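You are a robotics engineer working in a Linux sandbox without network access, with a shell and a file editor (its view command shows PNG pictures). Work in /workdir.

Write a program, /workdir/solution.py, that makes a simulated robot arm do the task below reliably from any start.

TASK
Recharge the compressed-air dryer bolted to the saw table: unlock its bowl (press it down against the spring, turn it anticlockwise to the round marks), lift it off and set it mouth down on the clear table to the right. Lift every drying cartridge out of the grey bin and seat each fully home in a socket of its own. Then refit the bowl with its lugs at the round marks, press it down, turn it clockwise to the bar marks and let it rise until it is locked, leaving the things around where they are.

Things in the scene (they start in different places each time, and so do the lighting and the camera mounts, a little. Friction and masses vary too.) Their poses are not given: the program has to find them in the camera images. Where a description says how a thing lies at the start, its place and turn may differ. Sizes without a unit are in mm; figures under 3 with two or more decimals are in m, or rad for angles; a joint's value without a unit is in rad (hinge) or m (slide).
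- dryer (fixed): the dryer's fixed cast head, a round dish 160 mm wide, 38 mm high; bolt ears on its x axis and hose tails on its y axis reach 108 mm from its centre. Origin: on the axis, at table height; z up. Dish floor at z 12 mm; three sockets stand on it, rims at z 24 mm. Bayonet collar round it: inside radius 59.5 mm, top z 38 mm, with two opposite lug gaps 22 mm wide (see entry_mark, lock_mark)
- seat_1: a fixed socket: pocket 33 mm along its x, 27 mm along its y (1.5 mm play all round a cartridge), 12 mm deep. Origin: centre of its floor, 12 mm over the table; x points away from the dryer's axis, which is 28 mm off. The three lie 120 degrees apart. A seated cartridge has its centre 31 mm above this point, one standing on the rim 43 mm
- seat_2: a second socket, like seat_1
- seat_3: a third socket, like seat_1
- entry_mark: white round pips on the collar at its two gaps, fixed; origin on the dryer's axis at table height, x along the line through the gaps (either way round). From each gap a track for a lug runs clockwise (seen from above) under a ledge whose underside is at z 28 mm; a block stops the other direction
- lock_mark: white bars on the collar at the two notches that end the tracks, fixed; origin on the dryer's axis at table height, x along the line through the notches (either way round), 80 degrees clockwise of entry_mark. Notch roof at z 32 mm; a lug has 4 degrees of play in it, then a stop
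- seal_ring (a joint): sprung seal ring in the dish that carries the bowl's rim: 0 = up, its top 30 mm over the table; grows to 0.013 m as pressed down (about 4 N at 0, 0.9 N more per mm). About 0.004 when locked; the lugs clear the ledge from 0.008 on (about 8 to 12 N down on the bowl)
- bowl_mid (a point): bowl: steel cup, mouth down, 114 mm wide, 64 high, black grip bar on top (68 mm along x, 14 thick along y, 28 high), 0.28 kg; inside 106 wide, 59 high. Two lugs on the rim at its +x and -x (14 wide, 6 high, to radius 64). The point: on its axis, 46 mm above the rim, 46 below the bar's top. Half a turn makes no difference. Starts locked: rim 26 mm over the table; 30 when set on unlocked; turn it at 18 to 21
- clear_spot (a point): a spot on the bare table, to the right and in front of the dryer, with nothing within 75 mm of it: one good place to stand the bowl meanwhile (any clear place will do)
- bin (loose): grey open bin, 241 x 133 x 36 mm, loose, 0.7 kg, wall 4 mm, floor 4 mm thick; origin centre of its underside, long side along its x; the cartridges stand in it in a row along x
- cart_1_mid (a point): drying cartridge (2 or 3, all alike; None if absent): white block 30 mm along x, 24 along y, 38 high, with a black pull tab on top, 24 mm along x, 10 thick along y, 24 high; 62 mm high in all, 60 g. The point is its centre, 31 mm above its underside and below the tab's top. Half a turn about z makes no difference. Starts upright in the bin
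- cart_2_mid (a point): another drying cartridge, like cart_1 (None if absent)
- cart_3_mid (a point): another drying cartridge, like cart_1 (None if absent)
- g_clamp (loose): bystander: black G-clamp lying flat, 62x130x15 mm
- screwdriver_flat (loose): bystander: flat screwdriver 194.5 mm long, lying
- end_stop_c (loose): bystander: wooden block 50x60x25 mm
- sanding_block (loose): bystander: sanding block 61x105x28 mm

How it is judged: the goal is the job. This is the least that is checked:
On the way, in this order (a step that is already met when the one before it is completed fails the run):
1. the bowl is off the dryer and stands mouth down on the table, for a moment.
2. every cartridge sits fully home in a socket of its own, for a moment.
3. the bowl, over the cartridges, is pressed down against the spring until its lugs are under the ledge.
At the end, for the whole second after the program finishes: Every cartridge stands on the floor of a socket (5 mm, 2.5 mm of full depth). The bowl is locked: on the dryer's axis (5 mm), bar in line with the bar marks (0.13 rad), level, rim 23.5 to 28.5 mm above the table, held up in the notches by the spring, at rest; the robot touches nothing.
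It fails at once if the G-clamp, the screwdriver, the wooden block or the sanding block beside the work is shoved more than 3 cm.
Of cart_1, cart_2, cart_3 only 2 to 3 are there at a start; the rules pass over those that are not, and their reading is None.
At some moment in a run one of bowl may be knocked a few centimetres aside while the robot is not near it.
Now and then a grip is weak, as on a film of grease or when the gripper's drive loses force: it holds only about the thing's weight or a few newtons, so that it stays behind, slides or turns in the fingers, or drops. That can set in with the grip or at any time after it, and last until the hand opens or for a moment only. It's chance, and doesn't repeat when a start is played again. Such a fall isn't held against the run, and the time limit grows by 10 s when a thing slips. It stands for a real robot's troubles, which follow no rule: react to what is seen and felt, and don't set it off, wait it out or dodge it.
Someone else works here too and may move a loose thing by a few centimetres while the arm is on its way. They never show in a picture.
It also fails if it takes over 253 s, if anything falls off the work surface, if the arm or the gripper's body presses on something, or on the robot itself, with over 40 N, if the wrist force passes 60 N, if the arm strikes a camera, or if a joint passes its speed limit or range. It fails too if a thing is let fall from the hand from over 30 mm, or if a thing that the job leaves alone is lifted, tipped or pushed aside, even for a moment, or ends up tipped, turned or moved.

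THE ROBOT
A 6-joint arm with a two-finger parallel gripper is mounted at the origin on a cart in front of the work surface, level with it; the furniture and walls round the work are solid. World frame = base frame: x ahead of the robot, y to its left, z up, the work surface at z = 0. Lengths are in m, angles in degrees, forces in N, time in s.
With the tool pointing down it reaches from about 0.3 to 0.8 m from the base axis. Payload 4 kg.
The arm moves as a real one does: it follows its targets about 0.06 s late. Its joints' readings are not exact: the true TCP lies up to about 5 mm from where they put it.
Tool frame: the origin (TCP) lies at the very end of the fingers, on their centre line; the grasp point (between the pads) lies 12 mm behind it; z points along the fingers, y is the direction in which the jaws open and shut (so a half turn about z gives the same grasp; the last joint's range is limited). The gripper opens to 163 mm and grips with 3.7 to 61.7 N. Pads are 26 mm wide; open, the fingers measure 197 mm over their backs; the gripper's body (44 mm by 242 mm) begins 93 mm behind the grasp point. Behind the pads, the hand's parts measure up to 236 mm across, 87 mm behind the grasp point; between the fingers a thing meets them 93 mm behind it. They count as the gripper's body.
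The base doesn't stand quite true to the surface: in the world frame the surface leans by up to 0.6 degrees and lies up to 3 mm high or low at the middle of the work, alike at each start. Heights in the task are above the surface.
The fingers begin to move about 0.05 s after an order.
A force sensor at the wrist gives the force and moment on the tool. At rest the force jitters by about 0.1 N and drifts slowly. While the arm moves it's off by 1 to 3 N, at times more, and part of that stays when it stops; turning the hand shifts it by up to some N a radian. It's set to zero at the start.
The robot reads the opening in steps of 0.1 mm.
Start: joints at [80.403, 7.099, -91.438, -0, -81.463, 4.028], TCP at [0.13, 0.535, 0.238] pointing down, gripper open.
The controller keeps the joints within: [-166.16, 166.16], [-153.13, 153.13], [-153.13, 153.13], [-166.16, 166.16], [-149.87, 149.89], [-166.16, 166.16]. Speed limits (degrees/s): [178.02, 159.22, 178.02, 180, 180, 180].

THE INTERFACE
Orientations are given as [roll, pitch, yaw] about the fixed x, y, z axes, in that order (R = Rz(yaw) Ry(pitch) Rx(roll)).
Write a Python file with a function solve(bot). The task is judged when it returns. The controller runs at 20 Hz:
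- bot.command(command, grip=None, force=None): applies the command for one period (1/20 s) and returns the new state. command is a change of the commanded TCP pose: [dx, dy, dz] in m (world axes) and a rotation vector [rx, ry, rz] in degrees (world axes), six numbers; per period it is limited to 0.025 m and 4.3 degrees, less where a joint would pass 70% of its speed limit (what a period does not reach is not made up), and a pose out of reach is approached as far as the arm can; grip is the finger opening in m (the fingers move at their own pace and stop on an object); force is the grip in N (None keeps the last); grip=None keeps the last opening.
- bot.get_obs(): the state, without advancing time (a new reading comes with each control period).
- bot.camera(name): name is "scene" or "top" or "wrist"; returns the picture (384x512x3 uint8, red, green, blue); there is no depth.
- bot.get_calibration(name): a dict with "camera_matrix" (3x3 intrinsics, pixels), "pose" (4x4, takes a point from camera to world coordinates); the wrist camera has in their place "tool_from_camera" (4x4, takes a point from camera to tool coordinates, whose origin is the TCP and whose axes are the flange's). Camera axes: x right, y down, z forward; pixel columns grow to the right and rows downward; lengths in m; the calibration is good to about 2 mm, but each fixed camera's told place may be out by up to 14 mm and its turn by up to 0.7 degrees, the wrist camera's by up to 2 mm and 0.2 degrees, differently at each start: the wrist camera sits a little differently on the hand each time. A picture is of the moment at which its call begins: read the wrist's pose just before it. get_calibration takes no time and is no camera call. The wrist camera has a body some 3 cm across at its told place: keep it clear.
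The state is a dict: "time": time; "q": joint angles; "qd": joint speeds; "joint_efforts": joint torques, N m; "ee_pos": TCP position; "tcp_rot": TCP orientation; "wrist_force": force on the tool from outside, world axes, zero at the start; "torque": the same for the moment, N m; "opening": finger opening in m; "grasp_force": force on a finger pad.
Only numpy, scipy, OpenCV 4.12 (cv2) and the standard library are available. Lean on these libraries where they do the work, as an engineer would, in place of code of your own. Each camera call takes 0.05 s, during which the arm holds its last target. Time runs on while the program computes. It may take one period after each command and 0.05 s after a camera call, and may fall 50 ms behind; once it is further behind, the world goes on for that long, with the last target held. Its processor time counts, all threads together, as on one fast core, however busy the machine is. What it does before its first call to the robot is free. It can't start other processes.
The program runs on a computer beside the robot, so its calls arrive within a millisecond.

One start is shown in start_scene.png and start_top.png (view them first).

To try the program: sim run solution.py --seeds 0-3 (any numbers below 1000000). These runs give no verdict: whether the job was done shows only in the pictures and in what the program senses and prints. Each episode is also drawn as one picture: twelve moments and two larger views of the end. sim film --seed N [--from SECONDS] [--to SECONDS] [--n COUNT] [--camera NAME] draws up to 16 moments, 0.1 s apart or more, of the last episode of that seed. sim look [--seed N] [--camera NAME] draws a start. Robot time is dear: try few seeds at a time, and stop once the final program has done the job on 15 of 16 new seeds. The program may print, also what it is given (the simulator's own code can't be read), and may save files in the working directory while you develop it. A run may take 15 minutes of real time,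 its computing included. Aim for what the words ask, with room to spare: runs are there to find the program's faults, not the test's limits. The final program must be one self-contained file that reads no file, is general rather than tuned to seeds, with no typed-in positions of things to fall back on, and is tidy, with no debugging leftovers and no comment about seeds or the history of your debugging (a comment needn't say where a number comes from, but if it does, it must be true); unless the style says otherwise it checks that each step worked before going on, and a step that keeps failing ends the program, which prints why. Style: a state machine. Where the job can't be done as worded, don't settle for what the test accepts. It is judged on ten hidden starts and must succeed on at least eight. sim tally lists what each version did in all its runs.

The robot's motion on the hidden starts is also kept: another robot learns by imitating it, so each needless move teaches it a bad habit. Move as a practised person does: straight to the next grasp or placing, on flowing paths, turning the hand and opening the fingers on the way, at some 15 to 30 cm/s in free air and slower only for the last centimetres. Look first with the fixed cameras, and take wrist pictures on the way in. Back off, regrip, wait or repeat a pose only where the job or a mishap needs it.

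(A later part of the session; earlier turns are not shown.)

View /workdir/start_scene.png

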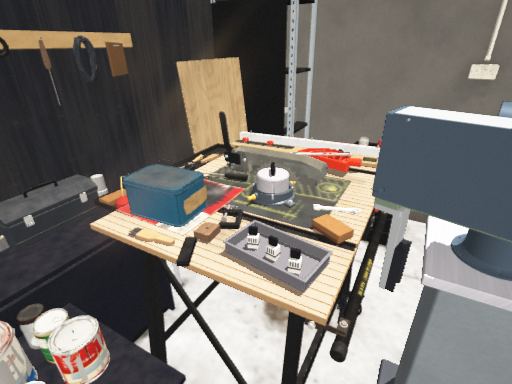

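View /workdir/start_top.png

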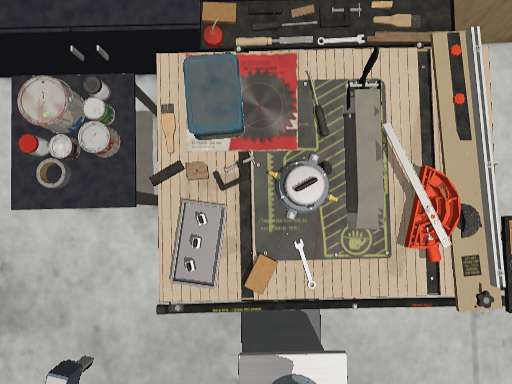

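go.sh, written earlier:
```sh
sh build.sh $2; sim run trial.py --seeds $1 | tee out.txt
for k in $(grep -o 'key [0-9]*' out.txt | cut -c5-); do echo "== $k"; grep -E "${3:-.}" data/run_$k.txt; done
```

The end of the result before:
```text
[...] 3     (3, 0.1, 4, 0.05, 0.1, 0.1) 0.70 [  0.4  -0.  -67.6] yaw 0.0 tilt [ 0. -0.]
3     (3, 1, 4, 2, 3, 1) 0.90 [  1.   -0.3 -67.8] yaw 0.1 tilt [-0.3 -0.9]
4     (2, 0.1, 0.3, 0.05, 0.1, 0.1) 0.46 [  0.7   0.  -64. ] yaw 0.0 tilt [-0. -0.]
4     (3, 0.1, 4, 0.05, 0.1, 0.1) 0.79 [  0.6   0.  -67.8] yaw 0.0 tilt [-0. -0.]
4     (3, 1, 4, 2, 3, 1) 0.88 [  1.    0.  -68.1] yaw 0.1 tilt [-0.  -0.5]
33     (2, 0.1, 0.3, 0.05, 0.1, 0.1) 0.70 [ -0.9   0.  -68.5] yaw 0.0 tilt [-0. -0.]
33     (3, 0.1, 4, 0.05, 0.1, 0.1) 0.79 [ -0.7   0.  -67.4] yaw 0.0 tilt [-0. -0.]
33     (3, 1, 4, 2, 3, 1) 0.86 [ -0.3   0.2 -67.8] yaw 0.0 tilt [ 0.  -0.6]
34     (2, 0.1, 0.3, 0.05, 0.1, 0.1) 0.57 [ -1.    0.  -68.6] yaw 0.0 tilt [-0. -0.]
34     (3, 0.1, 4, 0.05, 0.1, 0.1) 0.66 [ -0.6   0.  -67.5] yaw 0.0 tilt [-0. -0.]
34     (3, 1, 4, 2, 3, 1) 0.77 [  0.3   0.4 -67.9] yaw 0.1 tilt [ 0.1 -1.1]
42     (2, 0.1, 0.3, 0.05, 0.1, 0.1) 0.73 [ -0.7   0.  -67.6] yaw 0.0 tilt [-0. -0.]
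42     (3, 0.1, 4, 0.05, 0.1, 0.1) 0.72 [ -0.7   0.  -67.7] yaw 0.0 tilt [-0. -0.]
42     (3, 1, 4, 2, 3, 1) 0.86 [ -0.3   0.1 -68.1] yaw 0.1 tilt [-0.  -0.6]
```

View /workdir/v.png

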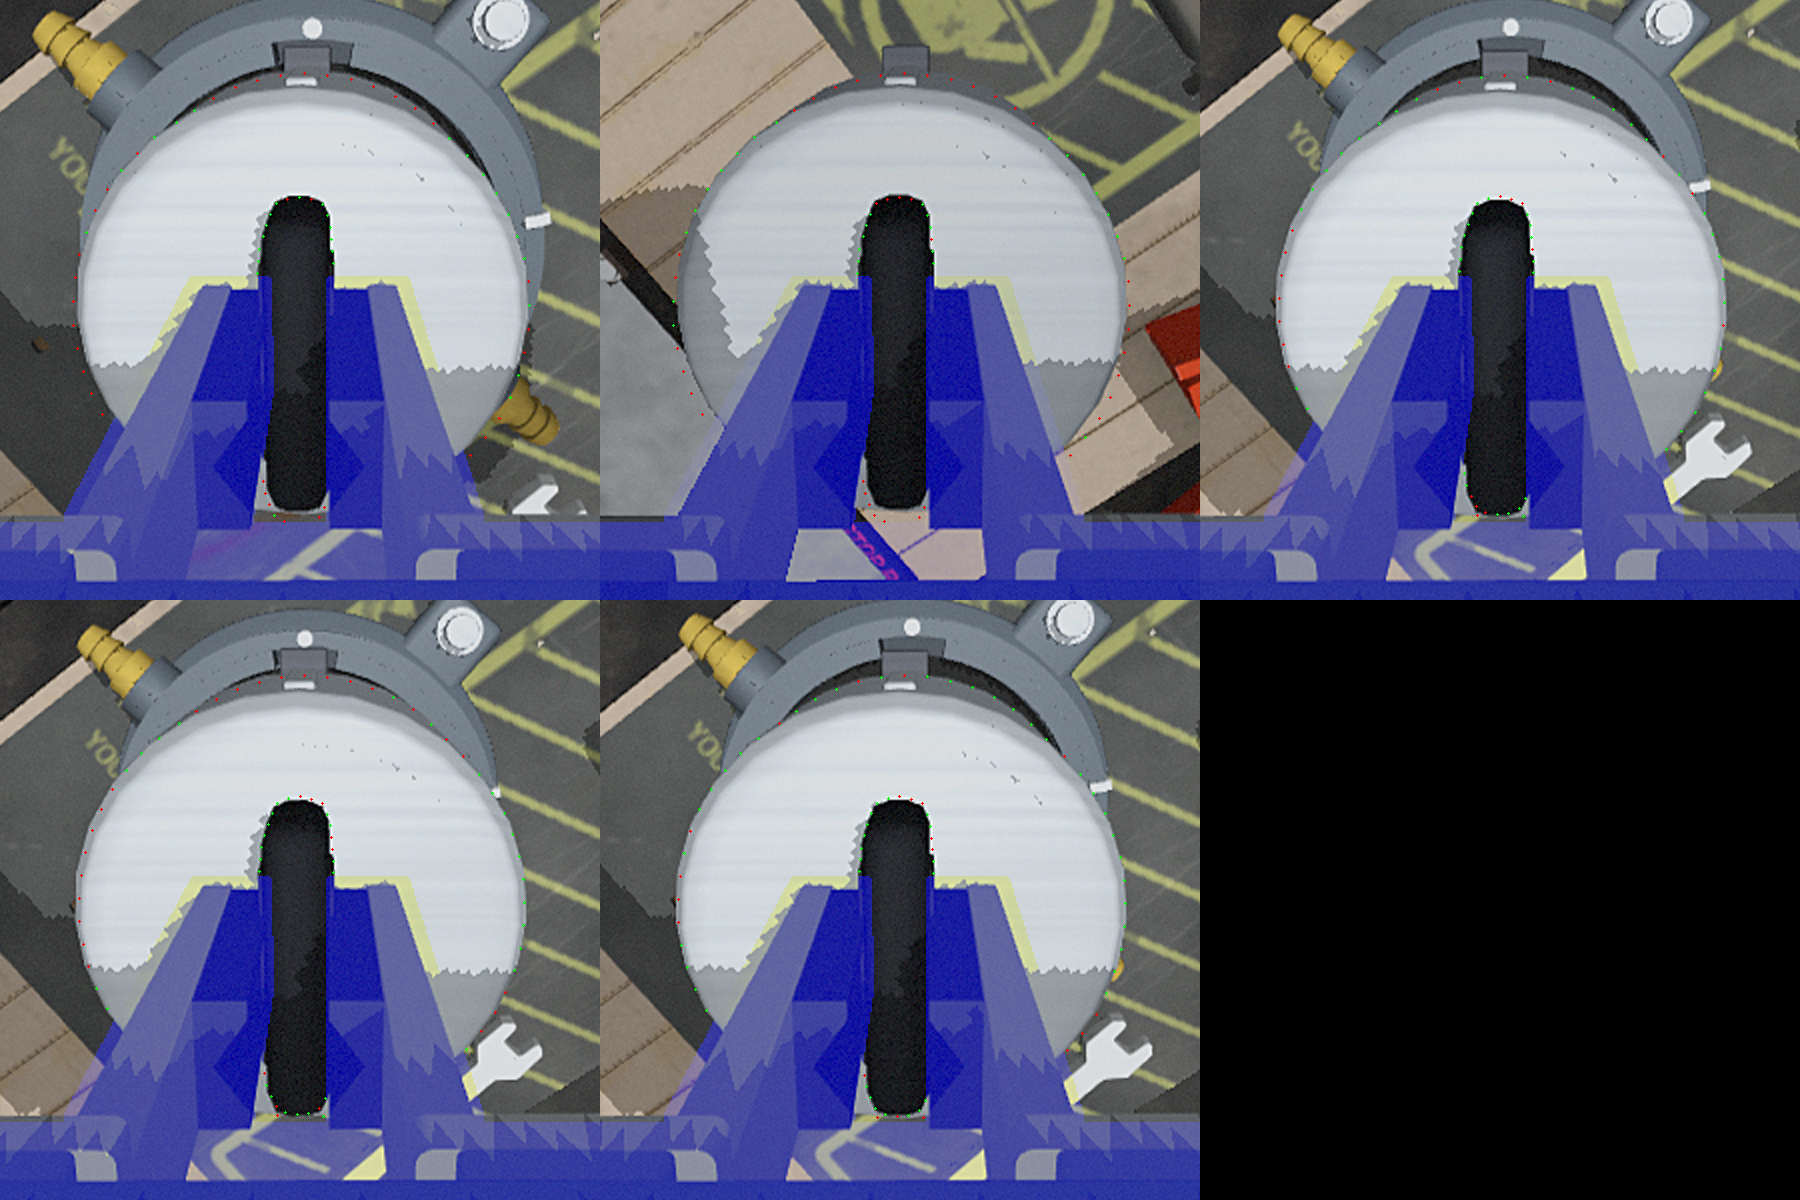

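```bash
cd /workdir && cat > t_bias.py <<'E'
from dev.u import *
import glob
seen=set()
for f in sorted(glob.glob('data/run_*.pkl')+glob.glob('data/inj[12]/run_*.pkl')):
    d=pickle.load(open(f,'rb')); L=d['log']; T=np.array([l[1]['time'] for l in L]); last=None
    if (len(L),f[-8:]) in seen: continue
    seen.add((len(L),f[-8:]))
    for n in d['notes']:
        w=n.replace('[',' ').replace(']',' ').split()
        if len(w)>7 and w[2]=='held': last=(int(w[1][1:]),np.array(w[4:7],float)/1000,w[3])
        if len(w)>3 and w[2] in('seal','seat') and w[3]!='None':
            t=float(w[0]); k=np.searchsorted(T,t-0.01); H=handpose(L[k][1])
            M=np.array([l[1]['torque'] for l in L[k-14:k+1]]); base=np.median(M[:4],0); m=M[-3]-base; m2=M[-1]-base
            F=lambda m:(H[:3,:3].T@np.array([-m[1],m[0],0]))[:2]/.27
            p=d['pics'][last[0]]; S=any_shade(BOWL if w[2]=='seal' else CARTRIDGE)
            v=View(p['img'],p['cal']['camera_matrix'],frame(d['shift'])@FLIP@p['cal']['tool_from_camera']); v.hide(fingers(p['obs']['opening']),frame()); v.hidden[345:]=1
            fr=fit([v],S,frame(last[1]),(2,.1,1 if w[2]=='seal' else .3,.05,1.5,.1),(4,2,2)); f0=fit([v],S,frame(last[1]),(2,.1,.3,.05,.1,.1),(4,2))
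            print(f[5:-4].ljust(14),w[2],'yaw %4.0f'%yaw_of(H),'h %5.1f'%(float(w[3])*1000),'rub',F(m).round(1),'end',F(m2).round(1),'| firm %.2f x %.1f free %.2f x %.1f z%+.1f pitch %.1f'%(f0.score,last[1][0]*1000,fr.score,fr.pose[0,3]*1000,(fr.pose[2,3]-last[1][2])*1000,tilt_of(fr.pose)[1]),'S' if last[2]=='1.00' else '')
E
python3 t_bias.py > o.txt; grep seal o.txt; grep seat o.txt | sort -k4,4n
```

```text
inj1/run_0995  seal yaw   28 h  -0.1 rub [-0.  -0.1] end [-1.3  0.8] | firm 0.76 x -0.2 free 0.72 x -0.3 z-0.1 pitch -0.4 S
inj1/run_2974  seal yaw   36 h   6.6 rub [-0.1  0.1] end [-0.4  0.5] | firm 0.83 x -0.6 free 0.83 x -0.8 z+0.1 pitch 0.2 
inj1/run_2974  seal yaw   36 h   5.3 rub [ 0.2 -0.1] end [-1.2 -0.7] | firm 0.74 x -0.3 free 0.77 x -0.1 z+0.2 pitch -0.3 
inj1/run_2974  seal yaw   36 h   6.5 rub [-0.  0.] end [-0.1  0.6] | firm 0.76 x -0.6 free 0.77 x -0.8 z-0.2 pitch 0.3 
inj1/run_2974  seal yaw   36 h   6.5 rub [ 0.1 -0.1] end [-0.3 -0.5] | firm 0.76 x -0.4 free 0.77 x -0.2 z-0.1 pitch -0.2 
inj1/run_2974  seal yaw   35 h   7.4 rub [-0.1  0. ] end [-0.7  1. ] | firm 0.79 x -0.8 free 0.74 x -0.9 z-0.2 pitch 0.3 
inj1/run_2974  seal yaw   36 h   6.5 rub [ 0.1 -0. ] end [-0.3  0.2] | firm 0.76 x -0.5 free 0.74 x -0.4 z-0.2 pitch -0.1 
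inj1/run_8245  seal yaw   25 h   0.0 rub [-0. -0.] end [-1.7 -0.3] | firm 0.84 x -1.1 free 0.87 x -1.1 z-0.2 pitch 0.1 
inj2/run_9027  seal yaw   36 h   6.9 rub [-0.  0.] end [-1.8 -2.1] | firm 0.77 x -0.1 free 0.79 x 0.0 z-0.0 pitch -0.3 
inj2/run_9027  seal yaw   36 h   0.0 rub [-0.8  0.3] end [-2.1  0.6] | firm 0.30 x 4.6 free 0.38 x 3.9 z+0.4 pitch -1.0 S
run_3847       seal yaw   33 h   1.3 rub [-0.  0.] end [-1.1 -0.1] | firm 0.72 x -0.3 free 0.81 x -0.2 z-0.3 pitch -0.2 
run_5076       seal yaw   60 h  -0.4 rub [-1.5 -1.3] end [-2.5 -0.1] | firm 0.81 x -0.3 free 0.81 x -0.2 z-0.1 pitch -0.2 
run_5380       seal yaw   13 h  -1.1 rub [ 0. -0.] end [-1.3 -0.6] | firm 0.78 x -0.5 free 0.82 x -0.2 z+0.3 pitch -0.3 
run_7289       seal yaw   54 h   5.4 rub [ 0.1 -0.1] end [-1.1  0.4] | firm 0.72 x -0.9 free 0.84 x -0.5 z+0.4 pitch -0.6 
run_7289       seal yaw   54 h   4.1 rub [ 0. -0.] end [-0.3  1.2] | firm 0.53 x -1.0 free 0.67 x 0.0 z+0.2 pitch -1.0 
run_7289       seal yaw   54 h   0.2 rub [-1.5 -1.1] end [-2.2 -0.3] | firm 0.73 x -0.7 free 0.80 x -0.4 z-0.2 pitch -0.5 
run_7963       seal yaw   57 h  -0.5 rub [-0.1  0.1] end [-0.2  1.7] | firm 0.83 x -0.4 free 0.89 x -0.2 z+0.1 pitch -0.4 
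run_9252       seal yaw   14 h   0.3 rub [-0.2  0.1] end [-1.4 -0.2] | firm 0.87 x -0.7 free 0.86 x -0.6 z-0.2 pitch -0.3 
inj2/run_5076  seat yaw -100 h  -0.3 rub [ 0. -0.] end [ 1.1 -2.1] | firm 0.85 x 1.2 free 0.83 x 1.5 z-0.0 pitch -0.5 
run_5076       seat yaw -100 h  -0.8 rub [-0. -0.] end [ 1.5 -1.5] | firm 0.78 x 1.2 free 0.81 x 1.5 z+0.0 pitch -0.5 
run_5380       seat yaw  -88 h  -0.7 rub [0. 0.] end [ 1.6 -1.9] | firm 0.84 x 0.3 free 0.87 x 0.6 z+0.0 pitch -0.6 
inj1/run_8245  seat yaw  -75 h   0.3 rub [0. 0.] end [ 1.3 -1.4] | firm 0.95 x 0.6 free 0.97 x 0.9 z-0.0 pitch -0.5 
run_3847       seat yaw  -67 h  -0.6 rub [-0. -0.] end [ 0.2 -2.4] | firm 0.75 x 0.8 free 0.86 x 1.3 z+0.0 pitch -0.7 
inj1/run_2974  seat yaw  -65 h  -1.2 rub [-0.  0.] end [-0.1 -2.7] | firm 0.89 x 1.2 free 0.89 x 1.3 z+0.0 pitch -0.1 
inj2/run_9027  seat yaw  -64 h   0.1 rub [-0.  0.] end [-3.  -1.5] | firm 0.89 x 1.9 free 0.89 x 1.9 z-0.0 pitch -0.3 S
inj2/run_9027  seat yaw  -64 h  15.7 rub [-0.1 -0. ] end [-0.9 -1.9] | firm 0.94 x 0.5 free 0.94 x 0.7 z+0.0 pitch -0.4 
run_7289       seat yaw  -46 h  -1.2 rub [-0.1 -0. ] end [-0.9 -1.8] | firm 0.72 x 0.4 free 0.83 x 0.8 z+0.0 pitch -0.5 
run_7963       seat yaw  -43 h  -1.0 rub [-0. -0.] end [-1.5 -2.4] | firm 0.92 x 0.3 free 0.97 x 0.7 z-0.0 pitch -0.6 
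inj2/run_5076  seat yaw  -40 h  -0.7 rub [ 0. -0.] end [-1.3 -3.3] | firm 0.97 x 0.7 free 0.97 x 1.0 z+0.0 pitch -0.6 
run_5076       seat yaw  -40 h  -0.8 rub [0. 0.] end [-0.5 -1.7] | firm 0.92 x 0.5 free 1.00 x 0.9 z+0.0 pitch -0.6 
inj2/run_5380  seat yaw  -28 h  -5.6 rub [0.  0.3] end [-0.6 -1.5] | firm 0.95 x 0.4 free 0.97 x 0.7 z-0.0 pitch -0.5 
run_5380       seat yaw  -28 h  -1.1 rub [-0. -0.] end [-0.9 -0.9] | firm 0.95 x 0.3 free 0.97 x 0.7 z-0.0 pitch -0.5 
run_5522       seat yaw  -27 h  49.8 rub [0. 0.] end [-1.2 -0.9] | firm 0.78 x 0.2 free 0.97 x 0.7 z+0.0 pitch -0.9 
run_9252       seat yaw  -27 h  -1.9 rub [0. 0.] end [-1.1 -1.6] | firm 0.65 x -0.7 free 0.76 x -0.1 z+0.0 pitch -0.8 
inj1/run_8245  seat yaw  -15 h   0.1 rub [-0.  0.] end [-2.3 -1.7] | firm 0.95 x 0.6 free 0.95 x 0.8 z+0.0 pitch -0.4 
inj1/run_0995  seat yaw  -12 h  -0.9 rub [ 0. -0.] end [-1.4 -0.7] | firm 0.75 x 0.9 free 0.91 x 0.9 z+0.0 pitch -0.8 
run_3847       seat yaw   -8 h  -1.2 rub [-0.  0.] end [-2.  -0.6] | firm 0.78 x 0.3 free 0.83 x 0.8 z+0.0 pitch -0.8 
inj1/run_2974  seat yaw   -7 h  -5.3 rub [-0.   0.2] end [-0.5 -0.2] | firm 0.78 x 0.5 free 0.92 x 1.0 z+0.0 pitch -0.7 
run_3847       seat yaw   -7 h  13.1 rub [-0.1  0. ] end [-1.6 -2.7] | firm 0.69 x 4.1 free 0.75 x 4.0 z-0.0 pitch -0.4 S
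run_3847       seat yaw   -7 h  13.3 rub [-0. -0.] end [-2.3 -4.2] | firm 0.59 x 4.2 free 0.67 x 4.2 z-0.0 pitch -0.5 S
inj2/run_9027  seat yaw   -4 h   0.6 rub [ 0. -0.] end [-1.4 -0.9] | firm 0.94 x 0.3 free 0.97 x 0.6 z+0.0 pitch -0.6 
run_7289       seat yaw   14 h  -1.6 rub [-0. -0.] end [-2.   0.1] | firm 0.58 x -0.0 free 0.56 x -0.9 z+0.0 pitch 0.8 
run_7963       seat yaw   17 h  -0.9 rub [-0. -0.] end [-1.   0.4] | firm 0.79 x -0.2 free 0.95 x 0.3 z-0.0 pitch -0.6 
inj2/run_5076  seat yaw   20 h  -0.8 rub [-0.  0.] end [-1.9 -0.4] | firm 0.94 x 0.4 free 0.97 x 0.8 z+0.0 pitch -0.6 
run_5076       seat yaw   20 h  -0.8 rub [-0.1  0. ] end [-2.2 -0.5] | firm 0.97 x 0.4 free 0.97 x 0.7 z+0.0 pitch -0.5 
run_5380       seat yaw   32 h   0.6 rub [ 0. -0.] end [-1.5  0.3] | firm 0.92 x 0.9 free 0.92 x 0.8 z-0.0 pitch -0.6 
run_5522       seat yaw   32 h  50.7 rub [-0.  0.] end [-0.9 -0.7] | firm 0.64 x 0.1 free 0.95 x 0.7 z+0.0 pitch -1.0 
inj2/run_5380  seat yaw   33 h  -0.6 rub [-0. -0.] end [-1.4 -0.2] | firm 0.81 x 0.4 free 0.89 x 0.9 z+0.0 pitch -0.6 
run_9252       seat yaw   33 h  -1.7 rub [-0.2  0. ] end [-3.5  0.7] | firm 0.53 x -0.0 free 0.62 x 0.6 z+0.0 pitch -0.7 
inj1/run_8245  seat yaw   45 h  -5.0 rub [-0.  -0.2] end [-0.4  1.8] | firm 0.89 x 0.2 free 0.92 x 0.4 z-0.0 pitch -0.4 
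run_3847       seat yaw   52 h   3.1 rub [-0. -0.] end [-1.7  2.3] | firm 0.87 x 2.0 free 0.89 x 2.1 z-0.0 pitch -0.0 
inj2/run_9027  seat yaw   56 h   0.9 rub [ 0. -0.] end [-2.3  0.5] | firm 0.94 x 0.7 free 0.92 x 0.8 z-0.0 pitch -0.3 
run_7289       seat yaw   74 h  -0.8 rub [0.  0.1] end [-0.4  2.4] | firm 0.81 x 0.1 free 0.89 x 0.8 z+0.0 pitch -0.7 
inj2/run_5380  seat yaw   92 h  -0.9 rub [0. 0.] end [0.6 1.9] | firm 0.66 x 0.2 free 0.97 x 0.2 z+0.0 pitch -0.8 S
run_9252       seat yaw   93 h  -1.2 rub [0.  0.1] end [0.5 1.9] | firm 0.61 x 0.2 free 0.81 x 0.6 z-0.0 pitch -0.6 
inj1/run_0995  seat yaw  108 h  -1.2 rub [-0.   0.1] end [0.4 2.5] | firm 0.67 x 0.6 free 0.84 x 1.2 z+0.0 pitch -0.9
```

```bash
cd /workdir && python3 tr.py 7289 5.8 6.75; echo; python3 tr.py 9252 6.3 7.1; python3 tr.py 7289 55.3 56.2; grep -h -A1 '> park_bowl' data/run_*.txt | grep held
```

```text
5.80 [572.7  10.   79.9] err [0.9 0.9 1.2] v [ 1.  1. -0.] yaw 45.2 F [ 1.1 -4.1 10.7] [-0.23 -0.46 -0.45] op 13.9 40.6
5.85 [572.6  10.   79.9] err [0.8 0.9 1.2] v [-2.  0. -1.] yaw 47.3 F [-1.7 -0.5 10.7] [ 0.35  0.25 -0.37] op 13.9 41.0
5.90 [572.6  10.   79.9] err [0.8 0.9 1.2] v [ 0. -0.  0.] yaw 49.1 F [-1.3 -2.3 10.7] [-0.    0.12 -0.46] op 13.9 40.9
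5.95 [572.6  10.   79.9] err [0.8 1.  1.2] v [-0. -0. -0.] yaw 50.5 F [ 0.3 -2.  11. ] [-0.06  0.12 -0.46] op 13.9 40.8
6.00 [572.6  10.   79.9] err [0.8 1.  1.2] v [ 0. -0.  0.] yaw 51.6 F [-0.4 -2.2 11.7] [-0.05  0.06 -0.44] op 13.9 40.7
6.05 [572.7  10.   79.9] err [0.8 1.  1.2] v [0. 0. 0.] yaw 52.5 F [-0.6 -1.9 11.1] [-0.03 -0.04 -0.44] op 13.9 40.7
6.10 [572.7  10.   79.9] err [0.8 1.  1.2] v [0. 0. 0.] yaw 53.1 F [-0.2 -2.2 11.3] [-0.07 -0.12 -0.43] op 13.9 40.7
6.15 [572.6  10.   79.9] err [ 0.8  1.  -0.5] v [-1. -0. -0.] yaw 53.5 F [-0.4 -2.8 10.9] [-0.32  0.08 -0.4 ] op 13.9 26.1
6.20 [572.6  10.   80. ] err [ 0.7  1.  -2.9] v [-1. -0.  2.] yaw 53.8 F [ 1.8 -3.2  9.5] [-0.29 -0.45 -0.42] op 13.9 25.7
6.25 [572.4  10.   80.8] err [ 0.6  0.9 -4.6] v [-4. -0. 17.] yaw 54.0 F [ 5.5 -2.5  9.1] [-0.36 -1.35 -0.5 ] op 13.9 24.9
6.30 [572.2  10.   82.7] err [ 0.3  0.9 -5.2] v [-3. -0. 36.] yaw 54.1 F [ 4.5 -2.6  7.7] [-0.33 -1.45 -0.4 ] op 13.9 24.3
6.35 [572.   10.   85.1] err [ 0.   0.9 -5.3] v [-4. -1. 49.] yaw 54.2 F [ 4.6 -2.8  5.9] [-0.66 -1.24 -0.25] op 14.0 18.7
6.40 [571.9   9.9  87.7] err [-0.2  1.  -5.2] v [-2. -0. 52.] yaw 54.2 F [ 3.5 -3.2  3.8] [-0.62 -0.95 -0.19] op 14.0 13.4
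6.45 [571.6   9.9  90.1] err [-0.6  1.  -5.3] v [-7. -0. 48.] yaw 54.2 F [ 2.9 -2.8  1.9] [-0.48 -0.67 -0.15] op 14.0 12.6
6.50 [570.7   9.8  92.3] err [-1.5  0.9 -5.6] v [-17.  -2.  44.] yaw 54.3 F [ 1.7 -1.9 -1.5] [-0.41 -0.51 -0.04] op 14.0 12.7
6.55 [570.3   9.8  94.9] err [-2.   0.9 -9.3] v [-9. -0. 53.] yaw 54.3 F [ 2.2 -1.9 -2.6] [-0.46 -0.68 -0.05] op 14.0 13.0
6.65 [571.1   9.7 103.2] err [-1.2  0.8 -7.3] v [ 8. -2. 83.] yaw 54.4 F [ 1.7  1.2 -3.3] [-0.   -0.06  0.  ] op 13.9 22.0
6.70 [571.    9.6 107.7] err [ 0.2  1.4 -5.7] v [-0. -0. 90.] yaw 54.4 F [ 0.2  0.6 -2.9] [ 0.   -0.03 -0.02] op 13.9 22.0
6.75 [570.5   9.6 112.2] err [ 3.   2.7 -3.4] v [-12.  -1.  89.] yaw 54.3 F [ 0.6 -0.2 -2.7] [ 0.01 -0.08 -0.01] op 13.9 22.0

6.32 [588.9  23.6  79.5] err [ 0.6 -0.7  1.1] v [0. 0. 0.] yaw 12.6 F [-2.4  3.4 13. ] [ 0.79  0.22 -0.57] op 13.9 44.9
6.37 [589.   23.6  79.5] err [ 0.7 -0.7  1.1] v [0. 0. 0.] yaw 13.2 F [-1.1  3.3 12. ] [ 0.92  0.04 -0.6 ] op 13.9 45.1
6.42 [589.   23.6  79.5] err [ 0.7 -0.8  1.1] v [0. 0. 0.] yaw 13.7 F [-0.8  3.8 11.8] [ 1.01 -0.07 -0.61] op 13.9 45.2
6.47 [589.   23.6  79.5] err [ 0.7 -0.8 -0.6] v [ 0. -0. -0.] yaw 14.0 F [-0.5  4.1 11.7] [ 0.95 -0.15 -0.64] op 14.0 28.9
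6.52 [589.   23.7  79.6] err [ 0.7 -0.9 -3. ] v [0. 0. 2.] yaw 14.2 F [-0.7  3.7 10.7] [ 0.97 -0.2  -0.58] op 14.0 28.5
6.57 [588.8  23.6  80.3] err [ 0.5 -0.9 -4.7] v [-4. -0. 15.] yaw 14.3 F [3.5 4.5 9.3] [ 1.23 -1.11 -0.46] op 14.0 27.5
6.62 [588.7  23.6  82. ] err [ 0.4 -1.  -5.6] v [-2.  0. 34.] yaw 14.4 F [4.5 5.6 7.4] [ 1.49 -1.27 -0.32] op 14.0 26.7
6.67 [588.6  23.6  84.4] err [ 0.2 -1.1 -5.7] v [-2. -0. 48.] yaw 14.4 F [5.8 6.7 5.7] [ 1.64 -1.17 -0.24] op 14.0 26.2
6.72 [588.5  23.6  87. ] err [-0.  -1.3 -5.6] v [-2.  0. 52.] yaw 14.4 F [4.6 6.6 3.3] [ 1.67 -1.03 -0.15] op 14.0 25.6
6.77 [588.4  23.6  89.4] err [-0.3 -1.5 -5.6] v [-2. -0. 49.] yaw 14.4 F [2.8 6.4 1.2] [ 1.67 -0.97 -0.09] op 14.0 25.3
6.82 [588.2  23.6  91.6] err [-0.6 -1.7 -5.9] v [-5. -1. 44.] yaw 14.4 F [ 1.3  4.8 -3.7] [ 1.34 -0.71 -0.07] op 14.0 22.4
6.87 [587.6  23.6  93.7] err [ -1.3  -1.8 -10.1] v [-12.  -0.  42.] yaw 14.5 F [ 3.1  6.3 -4.1] [ 1.43 -1.14 -0.02] op 13.9 25.2
7.05 [587.3  24.7 101.9] err [ 1.5 -0.2 -6.8] v [-1.  6. 44.] yaw 14.5 F [-0.4 -0.2 -4.5] [-0.01 -0.04 -0.02] op 13.9 23.2
7.10 [586.   24.5 104.7] err [ 4.7  0.6 -6.1] v [-28.  -3.  56.] yaw 14.5 F [ 0.3  0.3 -4.1] [ 0.02 -0.08 -0.01] op 13.9 23.2
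55.32 [572.5  10.1  82.7] err [0.7 0.1 0.6] v [-1.  0. -1.] yaw -20.3 F [-2.9 -1.7 12.1] [-0.07  0.86  0.39] op 13.9 40.1
55.37 [572.4  10.1  82.6] err [0.7 0.1 0.5] v [-1. -0. -1.] yaw -21.8 F [-2.7 -1.  12.2] [-0.    0.87  0.37] op 13.9 40.1
55.42 [572.3  10.1  82.6] err [0.7 0.1 0.4] v [-1. -0. -1.] yaw -23.0 F [-3.4 -1.5 11.7] [-0.02  0.85  0.39] op 13.9 40.1
55.47 [572.3  10.1  82.6] err [0.7 0.1 0.3] v [-1. -0. -1.] yaw -23.9 F [-3.  -1.7 12.4] [-0.1   0.77  0.42] op 13.9 40.1
55.52 [572.3  10.1  82.6] err [0.7 0.1 0.2] v [-0. -0. -0.] yaw -24.5 F [-3.4 -2.4 12.6] [-0.26  0.73  0.43] op 13.9 40.1
55.57 [572.3  10.1  82.6] err [0.8 0.1 0.1] v [-0. -0. -0.] yaw -25.0 F [-3.  -3.2 12.4] [-0.38  0.72  0.44] op 13.9 40.1
55.62 [572.4  10.   82.6] err [ 0.9  0.  -1.1] v [ 3. -3.  2.] yaw -25.3 F [-0.  -4.8 11. ] [-0.86 -0.13  0.34] op 14.0 22.0
55.67 [572.5  10.   82.9] err [ 1.   0.1 -2. ] v [2. 0. 6.] yaw -25.5 F [-2.5 -4.4 11. ] [-0.93  0.3   0.41] op 14.0 22.1
55.72 [572.5  10.   83.6] err [ 1.   0.1 -2.6] v [-1. -0. 14.] yaw -25.6 F [ 0.1 -4.3 10.2] [-0.84 -0.01  0.37] op 14.0 22.0
55.77 [572.3  10.   84.5] err [ 0.8  0.1 -2.9] v [-3. -0. 18.] yaw -25.7 F [ 0.6 -3.8  9.3] [-0.75 -0.26  0.29] op 14.0 22.0
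55.82 [572.2  10.   85.5] err [ 0.7  0.1 -3.2] v [-3. -0. 19.] yaw -25.7 F [ 1.7 -3.2  8.5] [-0.6  -0.59  0.22] op 13.9 22.0
55.87 [572.   10.   86.4] err [ 0.5  0.2 -3.5] v [-3. -0. 19.] yaw -25.7 F [ 3.4 -2.2  8.1] [-0.47 -0.9   0.15] op 13.9 22.0
55.92 [571.9  10.   87.4] err [ 0.4  0.2 -3.8] v [-2.  0. 20.] yaw -25.8 F [ 3.9 -2.   6.9] [-0.39 -1.03  0.1 ] op 13.9 22.0
55.97 [571.9  10.   88.5] err [ 0.3  0.2 -3.9] v [-1. -0. 22.] yaw -25.8 F [ 4.1 -1.3  5.7] [-0.32 -1.07  0.06] op 13.9 22.0
56.02 [572.   10.   89.5] err [ 0.3  0.3 -0.5] v [ 2.  0. 20.] yaw -25.8 F [ 2.4 -1.2  5.9] [-0.33 -0.64  0.07] op 13.9 22.0
56.07 [571.7  10.   89.4] err [ 0.1  0.3 -0.7] v [-5.  0. -3.] yaw -25.8 F [-1.   0.6 -0.9] [-0.03 -0.01 -0.06] op 18.2 0.0
56.12 [571.6  10.   89.3] err [-0.   0.3 -0.7] v [-2. -0. -1.] yaw -25.8 F [-1.9  0.7 -1.1] [-0.   -0.01 -0.06] op 26.0 0.0
56.17 [571.3   9.9  89.4] err [-0.4  0.2 -2.4] v [-7. -1.  0.] yaw -25.8 F [-1.3  0.4 -1.2] [ 0.01 -0.04 -0.05] op 33.6 0.0
 8.10 #3 held 0.00 [  1.9  -0.  -64. ] y0.0 d[ 1.9 -0.  -0. ] 0.0 
 7.95 #3 held 0.00 [  0.5   0.  -63.9] y0.0 d[0.8 0.  0.1] 0.0 
58.14 #29 held 0.00 [ -0.1   0.  -66.5] y0.0 d[0.3 0.  0. ] 0.0 
70.19 #38 held 1.00 [  1.7   0.  -66.3] y0.0 lean 1 axis[-0.02  0.    1.  ] x[1.   0.   0.02] d[2.1 0.  0. ] 0.0 
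 9.37 #6 held 0.00 [ -0.2   0.  -63. ] y0.0 d[ 0.2  0.  -0. ] 0.0 
 7.75 #3 held 0.00 [ -0.   0. -64.] y0.0 d[0.3 0.  0. ] 0.0 
 7.81 #3 held 0.00 [  1.  -0. -64.] y0.0 d[ 0.9 -0.   0. ] 0.0 
 6.60 #3 held 1.00 [  0.9  -0.2 -68.1] y0.0 lean 1 axis[-0.01  0.    1.  ] x[1.   0.   0.01] d[ 1.  -0.2 -4.2] 0.0 
41.77 #35 held 0.00 [ -0.9   0.  -68.5] y0.0 d[0.1 0.  0. ] 0.0 
 7.86 #3 held 0.00 [  0.   0. -64.] y0.0 d[0.2 0.  0. ] 0.0 
13.38 #7 held 0.00 [ -0.4   0.  -66.7] y0.0 d[-0.1  0.  -0. ] 0.0 
44.95 #34 held 0.00 [  1.   -0.  -68.9] y0.0 d[ 0.1 -0.   0. ] 0.0 
14.00 #7 held 0.00 [ -1.    0.  -69.2] y0.0 d[-0.1  0.  -0. ] 0.0 
 7.00 #4 held 0.00 [ -0.7  -0.  -63.4] y-0.0 d[-0.6 -0.  -0. ] -0.0
```

```bash
cd /workdir && python3 - <<'E'
p='dev/vision.py'; s=open(p).read()
def rep(a,b,n=1):
    global s
    assert s.count(a)==n,(a,s.count(a)); s=s.replace(a,b)
rep('''def in_fingers(view, shape, held):''','''def in_fingers(view, shape, held, swing_slack):''')
rep("(2, 0.1, 0.3, 0.05, 0.1, 0.1), (4, 2))","(2, 0.1, 0.3, 0.05, swing_slack, 0.1), (4, 2))")
rep('''def in_bin(bin_pose''','''def parked_bowl(view, pose):
    """The match of the bowl near where it was left on the table."""
    rough = slide(view, BOWL, [pose @ frame(yaw=turn) for turn in range(-30, 31, 15)], 0.08, 1)
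    return best_fit(view, BOWL, rough[:2], (20, 20, 0.1, *LEVEL, 20), (3, 2))


def in_bin(bin_pose''')
open(p,'w').write(s)

p='dev/control.py'; s=open(p).read()
rep("self.unloaded = np.zeros(4)   # the moment and the upward force just before the last touch","self.unloaded = np.zeros(6)   # the moment, the upward and the sideways force before the last touch")
rep('''self.loads.append([*state["torque"], self.push])''','''self.loads.append([*state["torque"], self.push, *state["wrist_force"][:2]])''')
rep('''    def straddle(self''','''    def insert(self, entry, home, margin, creep, gently=-1.0):
        """Lower the held thing into an opening; where it catches, it goes the way that it is pushed.

        Returns the height of a touch at most margin above home, or None if nothing was felt.
        """
        for _ in range(3):
            touched = self.lower(home - 8 * MM, entry + 4.5 * MM, creep, narrow=entry + 1.5 * MM, gently=gently)
            if not touched or touched < home + margin:
                return touched
            aside = self.state["wrist_force"][:2] - self.unloaded[4:]
            note("CAUGHT", None, None, touched - home, aside)  # DEV
            if length(aside) < 1.5:
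                break
            self.across.goal = self.across.goal + MM * aside / length(aside)
            self.up.stop_at(touched + MM)
            for _ in range(5):
                self.step()
        raise Mishap("it caught on the edge of its opening")

    def straddle(self''')
rep('''        touched = arm.lower(seal - 8 * MM, collar + 4 * MM, 0.02, narrow=collar + 1.5 * MM)
        note("seal", None, None, touched and touched - seal)  # DEV
        if touched and touched > seal + 4 * MM:
            raise Mishap("the bowl met the collar")
''','''        touched = arm.insert(collar, seal, 3 * MM, 0.02)
        note("seal", None, None, touched and touched - seal)  # DEV
''')
rep('''        touched = arm.lower(floor - 8 * MM, rim + 5 * MM, 0.024, narrow=rim + 1.5 * MM, gently=floor + 2.5 * MM)
        note("seat", None, None, touched and touched - floor, arm.place[:2] - goal()[:2, 3], arm.state["wrist_force"])  # DEV
        if touched and touched > floor + 6 * MM:
            raise Mishap("the cartridge met the socket's rim")
''','''        arm.insert(rim, floor, 6 * MM, 0.024, gently=floor + 2.5 * MM)
        note("seat", None, None, arm.height - floor, arm.place[:2] - goal()[:2, 3], arm.state["wrist_force"])  # DEV
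''')
rep('''shape, self.held)
''','''shape, self.held, 1.0 if shape is BOWL else 0.1)
''')
rep("(0, tilt_of(pose)[1]))","(0, tilt_of(pose)[1] * self.slid))")
rep('''        """Look from above for the next cartridge while the hand leaves what it has let go."""
        arm = self.arm
        if gap(arm.place, self.bin[:3, 3]) > 0.17 and len(self.seated) < 3:
            self.see_bin(self.look_top())
''','''        """Look from above for the next thing to take while the hand leaves what it has let go."""
        arm = self.arm
        view = self.look_top()
        if gap(arm.place, self.bin[:3, 3]) > 0.17 and len(self.seated) < 3:
            self.see_bin(view)
''')
rep('''        self.recharged = True
        return self.take_bowl
''','''        match = parked_bowl(view, self.bowl)
        note("topbowl", match, self.bowl)  # DEV
        if believable(view, BOWL, match) and gap(match.pose[:3, 3], self.bowl[:3, 3]) > 0.01:
            self.bowl = frame((*match.pose[:2, 3], self.bowl[2, 3]), yaw_of(match.pose))
        self.recharged = True
        return self.take_bowl
''')
open(p,'w').write(s)
E
cat > t_pb.py <<'E'
from dev.u import *
import glob,time
for f in sorted(glob.glob('data/run_*.pkl')+glob.glob('data/inj[12]/run_*.pkl')):
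    d=pickle.load(open(f,'rb')); parked=None; after=None
    for n in d['notes']:
        w=n.replace('[',' ').replace(']',' ').split()
        if len(w)>7 and w[2]=='parked' and parked is None: parked=frame(np.array(w[4:7],float)/1000,float(w[7][1:])); tp=float(w[0])
        if len(w)>7 and w[2]=='bowl' and parked is not None and float(w[0])>tp+8 and after is None and float(w[6])<5: after=np.array(w[4:6],float)-parked[:2,3]*1000
    out=[]
    for p in [p for p in d['pics'] if p['cam']=='top'][1:5]:
        v=View(p['img'],p['cal']['camera_matrix'],frame(d['top'])@p['cal']['pose']); t=time.perf_counter(); m=parked_bowl(v,parked); t=time.perf_counter()-t
        out.append('%.2f%s%s'%(m.score,'*' if believable(v,BOWL,m) else ' ',((m.pose[:2,3]-parked[:2,3])*1000).round()) if m.score else 'none')
    print(f[5:-4].ljust(14),'wrist',None if after is None else after.round(),' '.join(out),'%.0f ms'%(t*1000))
E
OMP_NUM_THREADS=1 python3 t_pb.py
```

```text
inj1/run_0995  wrist [ 56. -12.] 0.47 [ 67. -54.] 0.72*[ 56. -13.] 0.72*[ 56. -13.] 0.73*[ 56. -13.] 39 ms
inj1/run_2974  wrist [-1. 43.] 0.55 [75. 84.] 0.75*[ 0. 40.] 0.81*[ 0. 40.] 0.85*[ 2. -3.] 60 ms
inj1/run_8245  wrist [-51.  16.] 0.49 [ 72. -24.] 0.89*[-51.  19.] 0.91*[-51.  19.] 63 ms
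inj2/run_5076  wrist [-28. -36.] 0.39 [-54. -24.] 0.69*[-7. -8.] 0.69*[-7. -8.] 55 ms
inj2/run_5380  wrist [ 36. -21.] 0.44 [ 73. -78.] 0.94*[-2.  4.] 0.93*[-2.  4.] 53 ms
inj2/run_9027  wrist [-39.  -3.] 0.50 [-5.  3.] 0.64*[-2.  5.] 0.51 [ 83. -85.] 62 ms
run_0995       wrist [ 56. -12.] 0.47 [ 67. -54.] 0.72*[ 56. -13.] 0.72*[ 56. -13.] 0.73*[ 56. -13.] 60 ms
run_2974       wrist [-1. 43.] 0.55 [75. 84.] 0.75*[ 0. 40.] 0.81*[ 0. 40.] 0.85*[ 2. -3.] 42 ms
run_3847       wrist [-2.  4.] 0.58 [ 75. -19.] 0.84*[0. 5.] 0.87*[-0.  5.] 44 ms
run_5076       wrist [-28. -35.] 0.37 [-54. -24.] 0.87*[-2.  2.] 0.75*[-2.  2.] 40 ms
run_5380       wrist [ 36. -21.] 0.45 [ 73. -79.] 0.92*[-3.  4.] 0.90*[ 35. -22.] 56 ms
run_5522       wrist None 0.45 [ 68. -10.] 0.84*[-2.  5.] 0.91*[-2.  5.] 0.80*[-2.  5.] 47 ms
run_7289       wrist [ 17. -28.] 0.40 [80. 39.] 0.86*[0. 1.] 0.83*[ 18. -29.] 49 ms
run_7963       wrist [-1.  1.] 0.42 [ 71. -13.] 0.90*[-1.  0.] 0.90*[-1.  0.] 44 ms
run_8245       wrist [-51.  16.] 0.49 [ 72. -24.] 0.89*[-51.  19.] 0.91*[-51.  19.] 38 ms
run_9027       wrist [-39.  -3.] 0.50 [-5.  3.] 0.64*[-2.  5.] 0.51 [ 83. -85.] 37 ms
run_9252       wrist [34.  5.] 0.59 [ 74. -41.] 0.83*[-5. -2.] 0.80*[37.  3.] 37 ms
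```

```bash
cd /workdir && cat > dev/inj2.py <<'E'

def inject(job, b):
    raw = job.arm.insert; errs = [(0, .0024), (-.0024, 0), (.0018, -.0018), (0, .0016)]
    def insert(*a, **k):
        if errs: job.arm.across.goal = job.arm.across.goal + errs.pop(0)
        return raw(*a, **k)
    job.arm.insert = insert
E
sh go.sh 107 dev/inj2.py '\*\*\*|CAUGHT|seat |seal|bowl|seated|locked'
```

```text
seed 107: ran (43.83 s, 0.13 s of it while the program computed)
  peaks (forces smoothed over 0.04 s; joint_speed as a share of its limit): {'wrist_N': 25.21, 'joint_speed': 0.62}; upsets: ['bowl knocked at 17.0 s']
  printed:
    key 7289
    17.0 s, seat_cartridge: it caught on the edge of its opening
    Done: 3 cartridges seated, bowl locked.
seed 107 drawn, picture: /workdir/pics/film_34_107.png
1 run
== 7289
 2.58 #1 bowl 0.91 [571.7  11.   23.6] y155.0 d[ 0.7 15.7 -2.4] 0.3 
 3.13 #2 bowl 0.98 [571.8   9.7  22.9] y155.1 d[ 0.2 -1.3 -0.7] 0.1 
 6.53 #2 > park_bowl 
15.83 #9 CAUGHT 0.0107 [-4.4023  0.1256]
16.28 #9 CAUGHT 0.0106 [-1.9613 -2.2922]
16.78 #9 CAUGHT 0.0104 [ 0.6818 -2.5451]
*** 17.0 s, seat_cartridge: it caught on the edge of its opening
18.88 #10 seat -0.0014 [-0.0022 -0.0001] [-3.1623  1.2412 16.5227]
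19.33 #11 seated 0.81 [589.2 -10.1   6.3] y-45.4 d[-3.   0.8 -2.8] 0.5 
24.48 #16 CAUGHT 0.0104 [-6.1798  0.4079]
25.48 #16 seat -0.002 [ 0.001  -0.0017] [-1.4144 -0.4783  8.0672]
25.93 #17 seated 0.77 [545.9   1.7   6.9] y-165.4 d[ 1.  -1.7 -2.2] 0.5 
31.58 #22 CAUGHT 0.0116 [-1.0128 -2.022 ]
32.58 #22 seat -0.0011 [-0.0005  0.0006] [-2.4051 -0.2837 15.5961]
33.03 #23 seated 0.82 [579.   37.2   6.9] y73.7 d[-0.8  0.5 -2.2] -0.3 
33.13 #24 topbowl 0.84 [ 424.1 -283.7   -4.5] y53.0 d[ 17.3 -29.5  -0. ] -1.2 
33.13 #24 > take_bowl 
34.43 #25 bowl 0.88 [ 425.  -282.3   -4.6] y54.1 d[ 0.9  1.5 -0.1] 1.1 
34.93 #26 bowl 0.90 [ 424.2 -283.3   -4.5] y54.3 d[-0.8 -1.   0.1] 0.2 
35.98 #26 > refit_bowl 
39.23 #28 seal 0.0004
42.23 #29 locked 0.91 [571.2  10.   21.7] y-25.3 d[-0.9 -0.  -1.4] 0.6 
*** Done: 3 cartridges seated, bowl locked.
```

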